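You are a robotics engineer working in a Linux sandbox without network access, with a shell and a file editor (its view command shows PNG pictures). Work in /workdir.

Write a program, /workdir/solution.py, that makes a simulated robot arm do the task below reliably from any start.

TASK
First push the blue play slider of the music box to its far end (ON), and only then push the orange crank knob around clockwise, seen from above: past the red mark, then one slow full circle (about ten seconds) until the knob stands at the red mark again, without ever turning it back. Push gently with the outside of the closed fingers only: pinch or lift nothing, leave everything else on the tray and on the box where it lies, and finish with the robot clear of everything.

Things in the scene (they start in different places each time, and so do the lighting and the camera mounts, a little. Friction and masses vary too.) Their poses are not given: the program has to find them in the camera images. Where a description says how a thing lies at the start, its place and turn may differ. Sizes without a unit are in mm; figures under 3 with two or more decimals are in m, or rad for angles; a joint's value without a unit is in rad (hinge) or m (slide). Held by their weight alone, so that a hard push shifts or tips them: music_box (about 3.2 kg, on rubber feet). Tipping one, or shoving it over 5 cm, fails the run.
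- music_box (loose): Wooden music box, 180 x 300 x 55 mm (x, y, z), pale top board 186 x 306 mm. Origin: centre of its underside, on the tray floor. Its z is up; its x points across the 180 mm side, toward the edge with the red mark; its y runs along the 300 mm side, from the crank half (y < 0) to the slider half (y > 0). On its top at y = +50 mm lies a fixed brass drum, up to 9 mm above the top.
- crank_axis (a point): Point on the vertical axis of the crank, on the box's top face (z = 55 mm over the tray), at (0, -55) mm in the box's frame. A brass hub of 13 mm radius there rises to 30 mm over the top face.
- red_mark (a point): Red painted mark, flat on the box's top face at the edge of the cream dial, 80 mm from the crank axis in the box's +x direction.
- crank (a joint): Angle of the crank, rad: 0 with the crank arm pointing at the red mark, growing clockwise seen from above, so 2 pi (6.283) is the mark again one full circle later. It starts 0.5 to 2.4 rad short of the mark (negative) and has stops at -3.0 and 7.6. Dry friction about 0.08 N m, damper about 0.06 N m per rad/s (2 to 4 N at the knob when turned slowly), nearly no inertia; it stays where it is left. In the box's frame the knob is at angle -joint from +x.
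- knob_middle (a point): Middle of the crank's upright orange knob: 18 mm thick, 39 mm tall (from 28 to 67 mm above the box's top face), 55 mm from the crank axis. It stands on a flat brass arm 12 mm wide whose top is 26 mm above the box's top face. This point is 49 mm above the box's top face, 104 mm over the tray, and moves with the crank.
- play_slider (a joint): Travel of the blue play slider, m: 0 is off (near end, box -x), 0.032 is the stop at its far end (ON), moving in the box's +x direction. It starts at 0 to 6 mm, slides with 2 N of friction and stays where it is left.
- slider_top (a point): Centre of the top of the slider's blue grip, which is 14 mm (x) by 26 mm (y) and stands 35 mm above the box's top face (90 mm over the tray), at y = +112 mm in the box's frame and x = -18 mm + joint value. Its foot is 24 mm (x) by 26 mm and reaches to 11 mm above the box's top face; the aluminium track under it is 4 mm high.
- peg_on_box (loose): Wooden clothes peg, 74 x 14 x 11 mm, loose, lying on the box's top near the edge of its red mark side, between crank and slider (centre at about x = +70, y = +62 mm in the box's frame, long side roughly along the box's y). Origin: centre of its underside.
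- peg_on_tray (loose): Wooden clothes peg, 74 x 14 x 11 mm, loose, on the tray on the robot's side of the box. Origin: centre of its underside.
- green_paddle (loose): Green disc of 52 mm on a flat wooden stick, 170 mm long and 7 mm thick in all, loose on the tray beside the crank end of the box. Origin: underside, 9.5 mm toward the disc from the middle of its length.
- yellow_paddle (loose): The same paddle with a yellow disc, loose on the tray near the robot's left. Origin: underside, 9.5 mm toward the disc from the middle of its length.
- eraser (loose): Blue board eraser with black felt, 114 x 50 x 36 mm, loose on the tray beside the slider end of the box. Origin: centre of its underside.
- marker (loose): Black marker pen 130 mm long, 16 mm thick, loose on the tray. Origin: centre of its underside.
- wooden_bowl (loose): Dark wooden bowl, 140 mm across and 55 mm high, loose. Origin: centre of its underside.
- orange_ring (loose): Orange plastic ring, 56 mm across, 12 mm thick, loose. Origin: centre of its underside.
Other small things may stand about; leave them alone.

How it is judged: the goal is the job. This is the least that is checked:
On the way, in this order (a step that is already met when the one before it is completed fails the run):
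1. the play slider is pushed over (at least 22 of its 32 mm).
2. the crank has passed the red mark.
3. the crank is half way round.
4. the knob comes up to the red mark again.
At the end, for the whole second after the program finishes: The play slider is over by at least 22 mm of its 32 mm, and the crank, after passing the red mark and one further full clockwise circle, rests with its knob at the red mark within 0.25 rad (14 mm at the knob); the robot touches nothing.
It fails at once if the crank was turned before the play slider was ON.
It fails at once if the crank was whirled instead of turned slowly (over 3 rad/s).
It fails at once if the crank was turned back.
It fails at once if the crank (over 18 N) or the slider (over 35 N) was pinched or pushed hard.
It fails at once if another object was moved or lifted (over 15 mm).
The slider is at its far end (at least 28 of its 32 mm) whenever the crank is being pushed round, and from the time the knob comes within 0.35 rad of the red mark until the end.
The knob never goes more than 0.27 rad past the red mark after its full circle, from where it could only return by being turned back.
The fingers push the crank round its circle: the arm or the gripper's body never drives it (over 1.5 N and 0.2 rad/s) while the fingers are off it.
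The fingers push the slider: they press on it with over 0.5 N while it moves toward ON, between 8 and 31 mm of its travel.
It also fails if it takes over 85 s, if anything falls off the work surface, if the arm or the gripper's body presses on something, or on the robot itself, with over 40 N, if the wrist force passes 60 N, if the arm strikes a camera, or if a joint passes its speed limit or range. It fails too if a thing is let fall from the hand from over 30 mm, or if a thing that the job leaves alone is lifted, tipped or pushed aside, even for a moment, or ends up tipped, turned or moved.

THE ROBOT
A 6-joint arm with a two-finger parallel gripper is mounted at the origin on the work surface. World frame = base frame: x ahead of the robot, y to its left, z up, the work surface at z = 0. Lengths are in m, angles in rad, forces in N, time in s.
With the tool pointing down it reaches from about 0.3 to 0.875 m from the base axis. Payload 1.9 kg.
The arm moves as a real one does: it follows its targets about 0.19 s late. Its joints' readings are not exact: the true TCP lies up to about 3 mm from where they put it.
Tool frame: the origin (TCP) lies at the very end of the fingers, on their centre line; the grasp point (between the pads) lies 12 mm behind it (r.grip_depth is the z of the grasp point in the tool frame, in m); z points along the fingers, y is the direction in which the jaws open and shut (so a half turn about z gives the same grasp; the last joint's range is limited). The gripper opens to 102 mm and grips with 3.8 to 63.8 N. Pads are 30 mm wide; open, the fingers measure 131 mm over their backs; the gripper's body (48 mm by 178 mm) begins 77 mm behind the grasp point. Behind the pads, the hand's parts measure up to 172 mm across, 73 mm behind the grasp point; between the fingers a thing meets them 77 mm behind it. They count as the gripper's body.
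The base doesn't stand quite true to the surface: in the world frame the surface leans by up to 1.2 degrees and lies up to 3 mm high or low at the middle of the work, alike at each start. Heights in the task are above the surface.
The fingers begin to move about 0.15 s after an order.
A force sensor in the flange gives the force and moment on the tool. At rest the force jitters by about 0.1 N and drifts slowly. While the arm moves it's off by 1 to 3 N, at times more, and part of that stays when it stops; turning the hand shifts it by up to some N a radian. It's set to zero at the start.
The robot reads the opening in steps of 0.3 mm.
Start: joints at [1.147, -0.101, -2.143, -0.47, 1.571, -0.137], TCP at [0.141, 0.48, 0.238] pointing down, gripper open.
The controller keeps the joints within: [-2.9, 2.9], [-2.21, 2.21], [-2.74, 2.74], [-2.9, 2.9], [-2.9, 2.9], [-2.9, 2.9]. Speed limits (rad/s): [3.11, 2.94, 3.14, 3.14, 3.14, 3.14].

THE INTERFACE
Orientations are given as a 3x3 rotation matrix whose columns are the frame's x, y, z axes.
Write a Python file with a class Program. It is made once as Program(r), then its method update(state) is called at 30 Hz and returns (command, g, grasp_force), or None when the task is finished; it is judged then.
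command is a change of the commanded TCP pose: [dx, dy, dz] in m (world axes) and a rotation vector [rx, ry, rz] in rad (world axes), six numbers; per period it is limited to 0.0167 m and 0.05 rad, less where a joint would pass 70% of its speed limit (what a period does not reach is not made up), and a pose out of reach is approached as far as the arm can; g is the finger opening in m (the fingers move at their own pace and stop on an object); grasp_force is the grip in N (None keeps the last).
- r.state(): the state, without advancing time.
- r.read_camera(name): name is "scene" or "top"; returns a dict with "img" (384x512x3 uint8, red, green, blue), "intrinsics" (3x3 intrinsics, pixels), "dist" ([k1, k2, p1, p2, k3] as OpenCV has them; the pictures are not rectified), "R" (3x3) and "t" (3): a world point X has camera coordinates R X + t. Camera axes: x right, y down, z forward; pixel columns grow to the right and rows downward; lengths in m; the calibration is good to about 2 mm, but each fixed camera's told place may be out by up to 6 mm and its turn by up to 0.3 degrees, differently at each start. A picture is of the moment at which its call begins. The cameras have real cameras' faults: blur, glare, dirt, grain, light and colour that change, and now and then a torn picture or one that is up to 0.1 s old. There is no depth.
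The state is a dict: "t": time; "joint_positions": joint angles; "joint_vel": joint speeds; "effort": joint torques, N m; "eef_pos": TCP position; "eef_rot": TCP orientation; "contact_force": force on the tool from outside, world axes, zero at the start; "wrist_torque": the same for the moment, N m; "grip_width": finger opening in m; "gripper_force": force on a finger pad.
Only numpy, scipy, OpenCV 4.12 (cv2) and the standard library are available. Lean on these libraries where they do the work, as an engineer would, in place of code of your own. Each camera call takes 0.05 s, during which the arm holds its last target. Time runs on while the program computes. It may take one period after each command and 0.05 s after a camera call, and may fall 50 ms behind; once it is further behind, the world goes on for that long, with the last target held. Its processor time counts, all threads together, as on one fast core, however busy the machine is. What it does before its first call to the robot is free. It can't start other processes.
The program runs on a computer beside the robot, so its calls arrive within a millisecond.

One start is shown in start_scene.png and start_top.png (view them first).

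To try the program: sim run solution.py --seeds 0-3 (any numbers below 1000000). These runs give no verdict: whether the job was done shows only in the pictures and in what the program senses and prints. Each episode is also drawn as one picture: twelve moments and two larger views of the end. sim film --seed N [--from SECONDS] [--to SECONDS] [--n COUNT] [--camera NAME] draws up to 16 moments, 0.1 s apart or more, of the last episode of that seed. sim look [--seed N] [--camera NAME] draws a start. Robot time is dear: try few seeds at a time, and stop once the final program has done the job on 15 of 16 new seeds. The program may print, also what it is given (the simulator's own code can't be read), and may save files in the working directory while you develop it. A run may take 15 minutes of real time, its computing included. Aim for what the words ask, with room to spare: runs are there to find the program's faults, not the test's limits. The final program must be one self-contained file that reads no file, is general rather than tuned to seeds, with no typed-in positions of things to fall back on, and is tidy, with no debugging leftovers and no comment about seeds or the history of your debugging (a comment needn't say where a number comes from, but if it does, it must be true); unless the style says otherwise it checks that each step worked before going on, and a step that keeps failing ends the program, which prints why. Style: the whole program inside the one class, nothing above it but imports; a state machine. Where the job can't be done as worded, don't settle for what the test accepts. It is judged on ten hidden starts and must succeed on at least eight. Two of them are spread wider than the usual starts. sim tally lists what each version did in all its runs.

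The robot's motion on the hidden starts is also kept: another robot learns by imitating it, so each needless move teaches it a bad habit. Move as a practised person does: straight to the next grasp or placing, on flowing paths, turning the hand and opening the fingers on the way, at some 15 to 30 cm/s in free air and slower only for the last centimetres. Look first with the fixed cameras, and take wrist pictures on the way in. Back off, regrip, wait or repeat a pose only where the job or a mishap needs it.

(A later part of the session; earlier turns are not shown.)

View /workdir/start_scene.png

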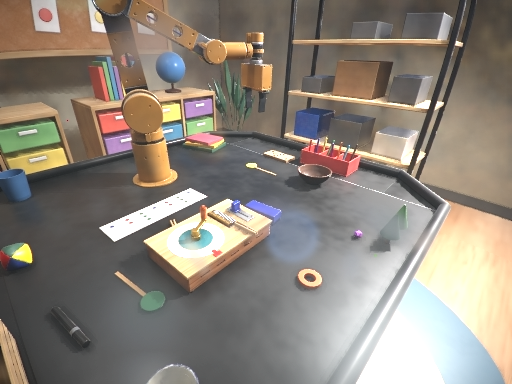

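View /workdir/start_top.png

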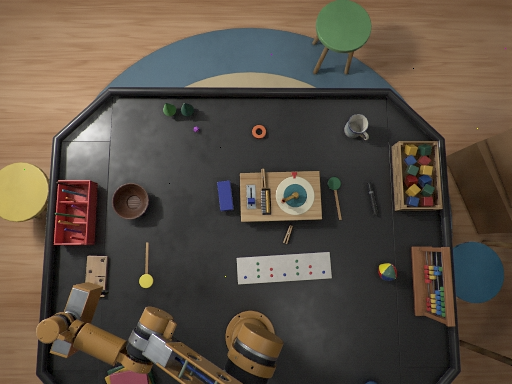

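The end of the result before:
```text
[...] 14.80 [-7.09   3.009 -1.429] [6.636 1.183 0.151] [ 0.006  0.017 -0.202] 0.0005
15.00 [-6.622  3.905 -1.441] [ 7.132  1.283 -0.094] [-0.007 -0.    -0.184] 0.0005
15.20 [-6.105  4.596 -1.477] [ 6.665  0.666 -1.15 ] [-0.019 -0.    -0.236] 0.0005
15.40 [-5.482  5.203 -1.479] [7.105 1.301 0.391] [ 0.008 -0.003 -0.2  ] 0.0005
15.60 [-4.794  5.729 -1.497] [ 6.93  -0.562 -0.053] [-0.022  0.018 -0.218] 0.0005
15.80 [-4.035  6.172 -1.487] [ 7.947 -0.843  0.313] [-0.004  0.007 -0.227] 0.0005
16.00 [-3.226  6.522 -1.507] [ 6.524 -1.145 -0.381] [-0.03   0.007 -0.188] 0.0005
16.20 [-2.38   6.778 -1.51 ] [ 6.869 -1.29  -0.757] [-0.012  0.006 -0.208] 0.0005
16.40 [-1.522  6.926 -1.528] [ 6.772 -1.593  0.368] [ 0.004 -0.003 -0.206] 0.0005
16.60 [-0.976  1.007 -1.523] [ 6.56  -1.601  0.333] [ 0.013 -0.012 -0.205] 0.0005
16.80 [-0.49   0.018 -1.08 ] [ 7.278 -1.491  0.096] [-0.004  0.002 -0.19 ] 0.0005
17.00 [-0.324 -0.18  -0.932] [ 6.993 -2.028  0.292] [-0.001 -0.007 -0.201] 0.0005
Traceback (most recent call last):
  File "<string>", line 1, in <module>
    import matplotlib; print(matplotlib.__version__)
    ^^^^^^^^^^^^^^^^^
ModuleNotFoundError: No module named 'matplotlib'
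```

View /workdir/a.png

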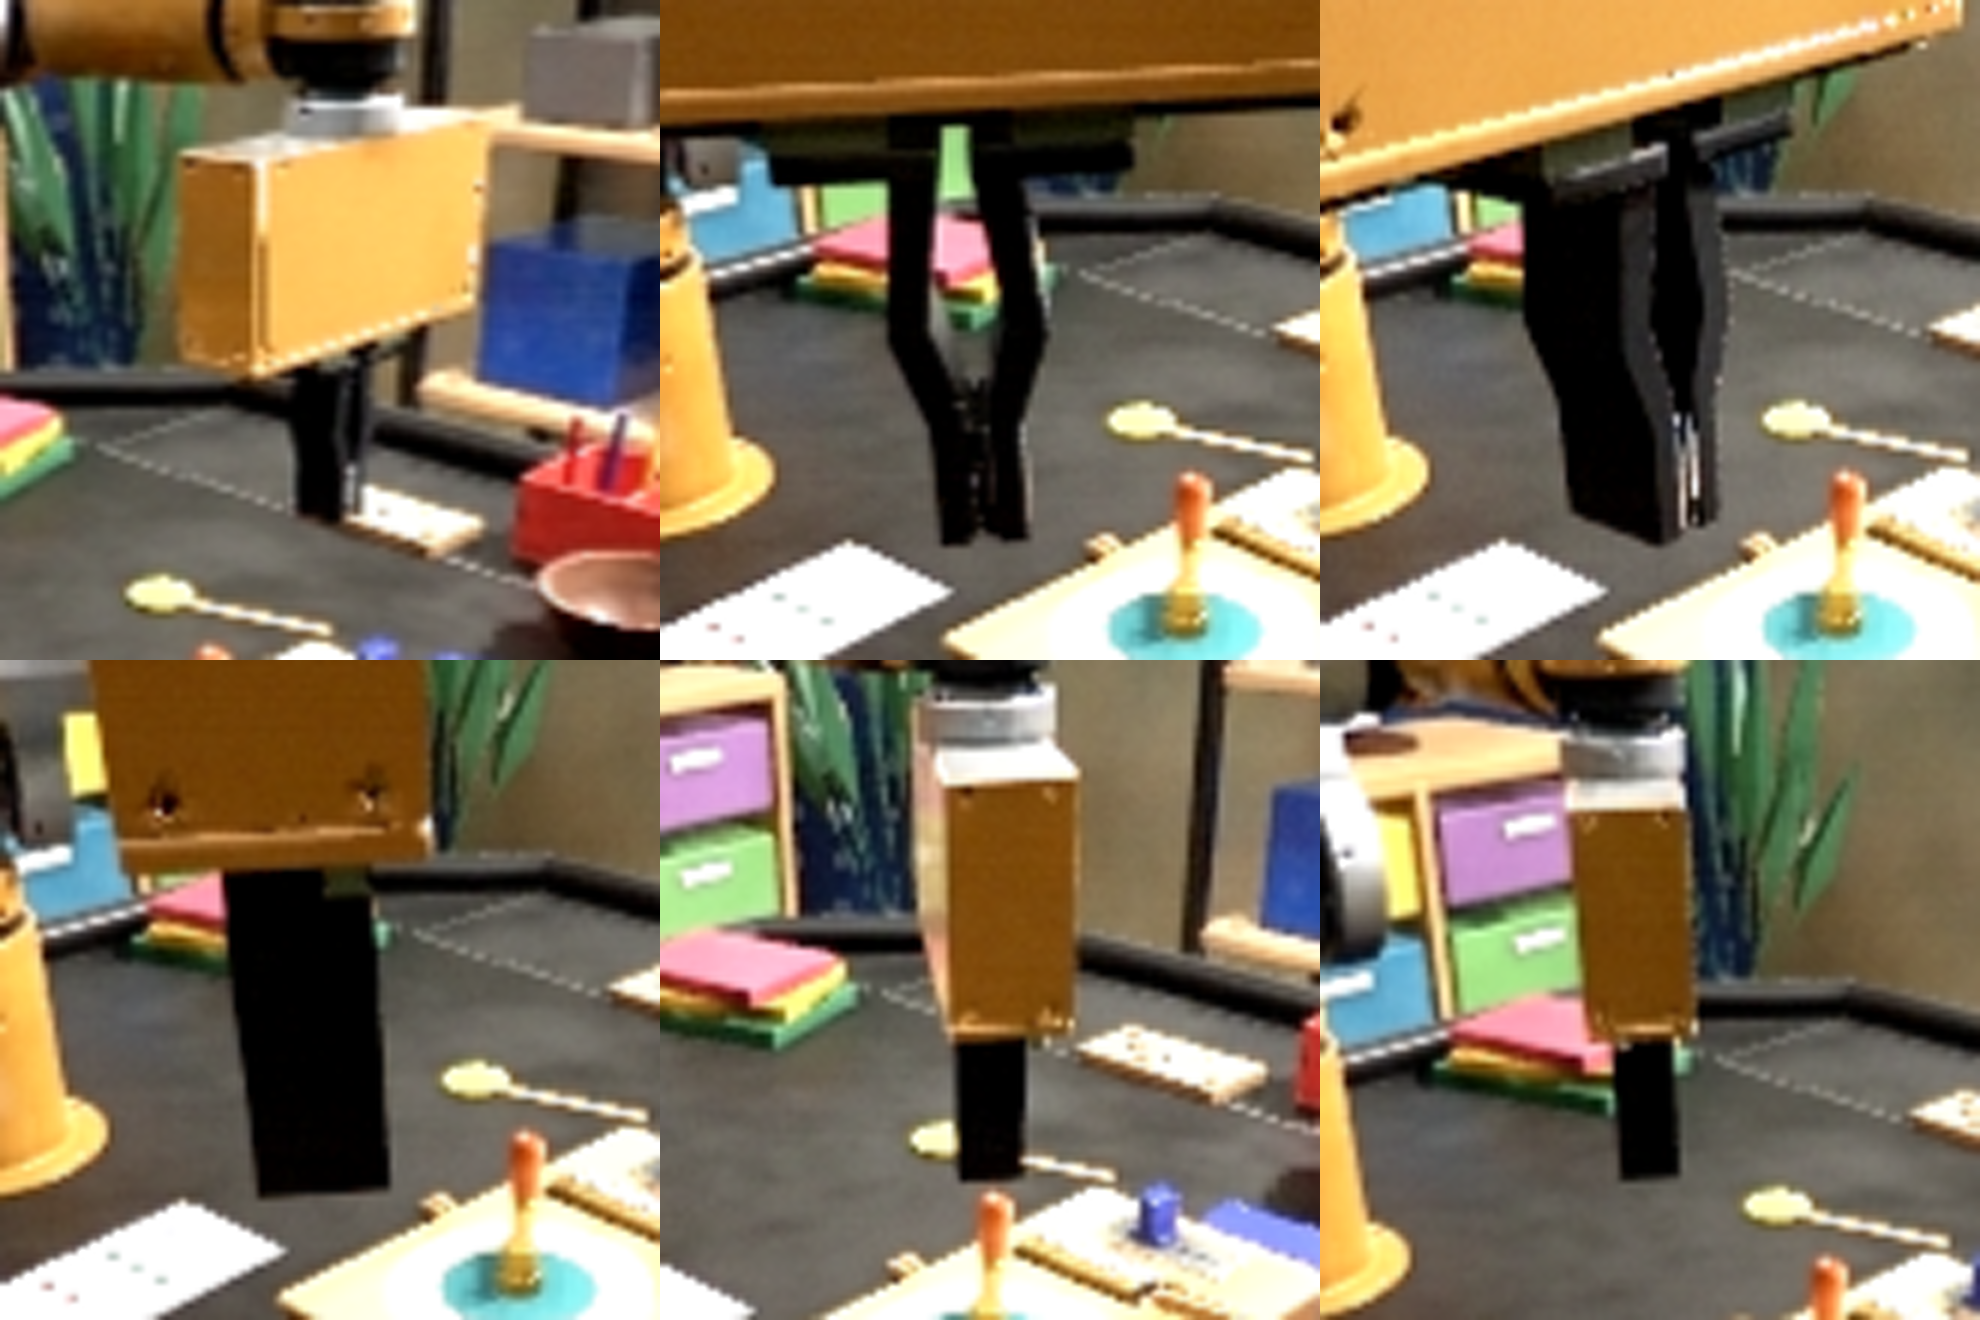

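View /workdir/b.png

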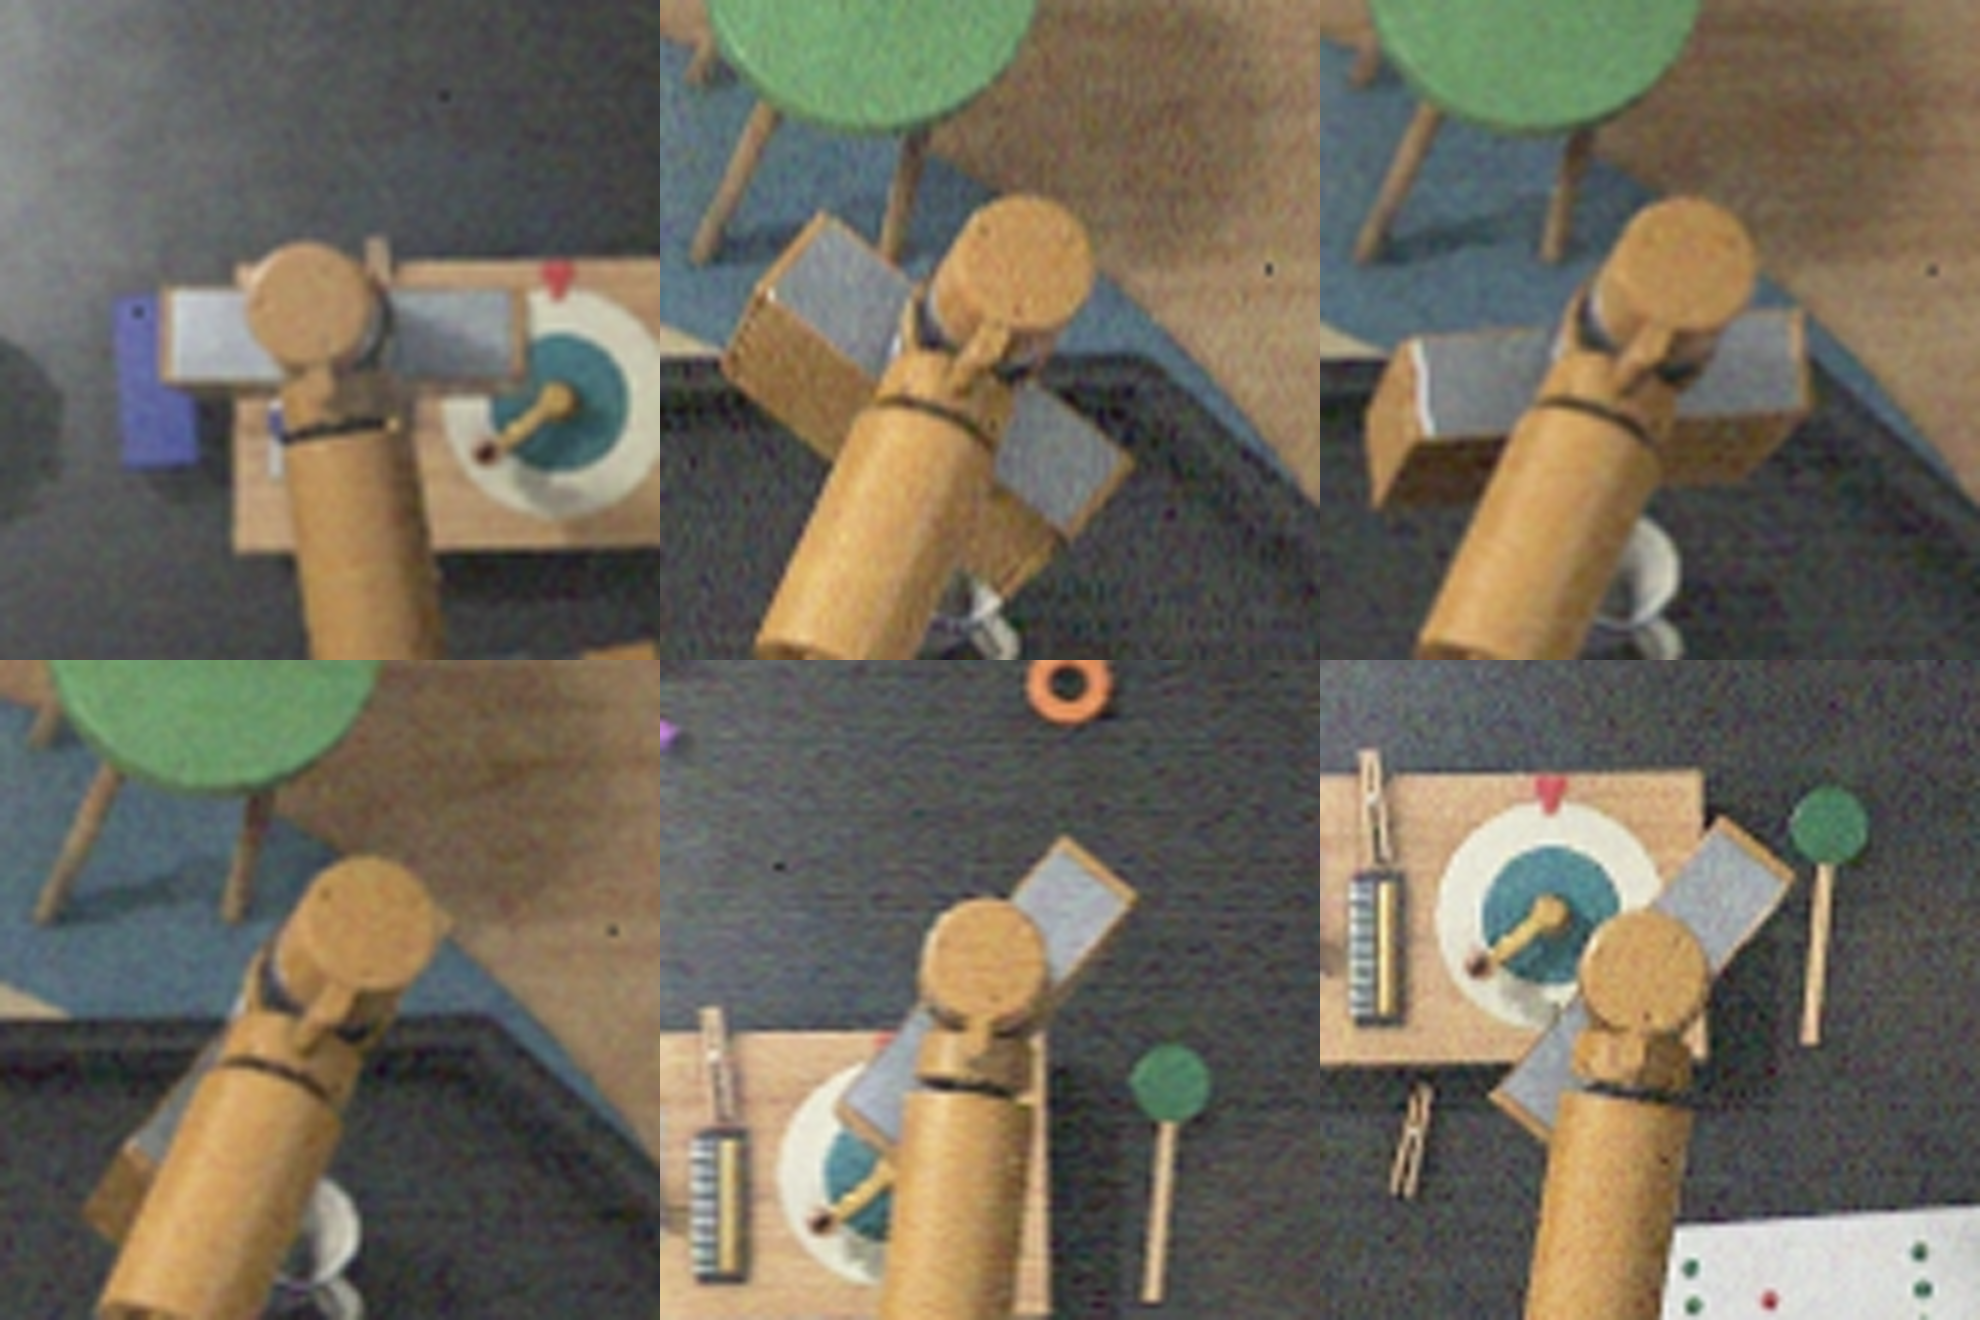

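```bash
cd /workdir; cat > pv.py <<'E'
import numpy as np, cv2, pickle, glob
def plan(pic,origin,yaw,hx,hy,res,interp=cv2.INTER_CUBIC):
    c,s=np.cos(yaw),np.sin(yaw)
    ex,ey=np.array([c,s,0]),np.array([-s,c,0])
    corner=np.array(origin)+hx*ex+hy*ey
    H=np.c_[pic['R']@(-ey*res),pic['R']@(-ex*res),pic['R']@corner+pic['t']]
    m=cv2.initUndistortRectifyMap(pic['intrinsics'],pic['dist'],np.linalg.inv(H),np.eye(3),(int(2*hy/res)+1,int(2*hx/res)+1),cv2.CV_32FC1)
    return cv2.remap(pic['img'],*m,interp)
if __name__=='__main__':
    log,pics=pickle.load(open('data/exp1.pk','rb'))
    out=[]
    for st,sc,top in pics:
        R=st['eef_rot']; psi=np.arctan2(R[1,0],R[0,0]); row=[]
        for h in (.17,.19,.21):
            v=plan(top,st['eef_pos']+[0,0,h],psi,.05,.11,.0004).copy()
            cv2.rectangle(v,(int((.11-.089)/.0004),int((.05-.024)/.0004)),(int((.11+.089)/.0004),int((.05+.024)/.0004)),(255,0,0),1)
            row.append(v)
        out.append(np.hstack(row))
    cv2.imwrite('a.png',np.vstack(out)[...,::-1])
    out=[]
    for f in sorted(glob.glob('data/s*.pkl')):
        d=pickle.load(open(f,'rb'))
        out.append(plan(d['top'][0],[.55,0,.055],0,.4,.65,.0033))
        if f.endswith('0.pkl'): print(-d['top'][0]['R'].T@d['top'][0]['t'],-d['scene'][0]['R'].T@d['scene'][0]['t'])
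    cv2.imwrite('b.png',np.vstack([np.hstack(out[i:i+4]) for i in range(0,20,4)])[...,::-1])
E
python pv.py
```

View /workdir/a.png

View /workdir/b.png

```text
[ 0.35613799 -0.00702166  1.45307269] [ 0.97719319 -0.48446532  0.51223443]
[ 0.37588959 -0.00592677  1.48412617] [ 0.98011996 -0.47968167  0.49626855]
```

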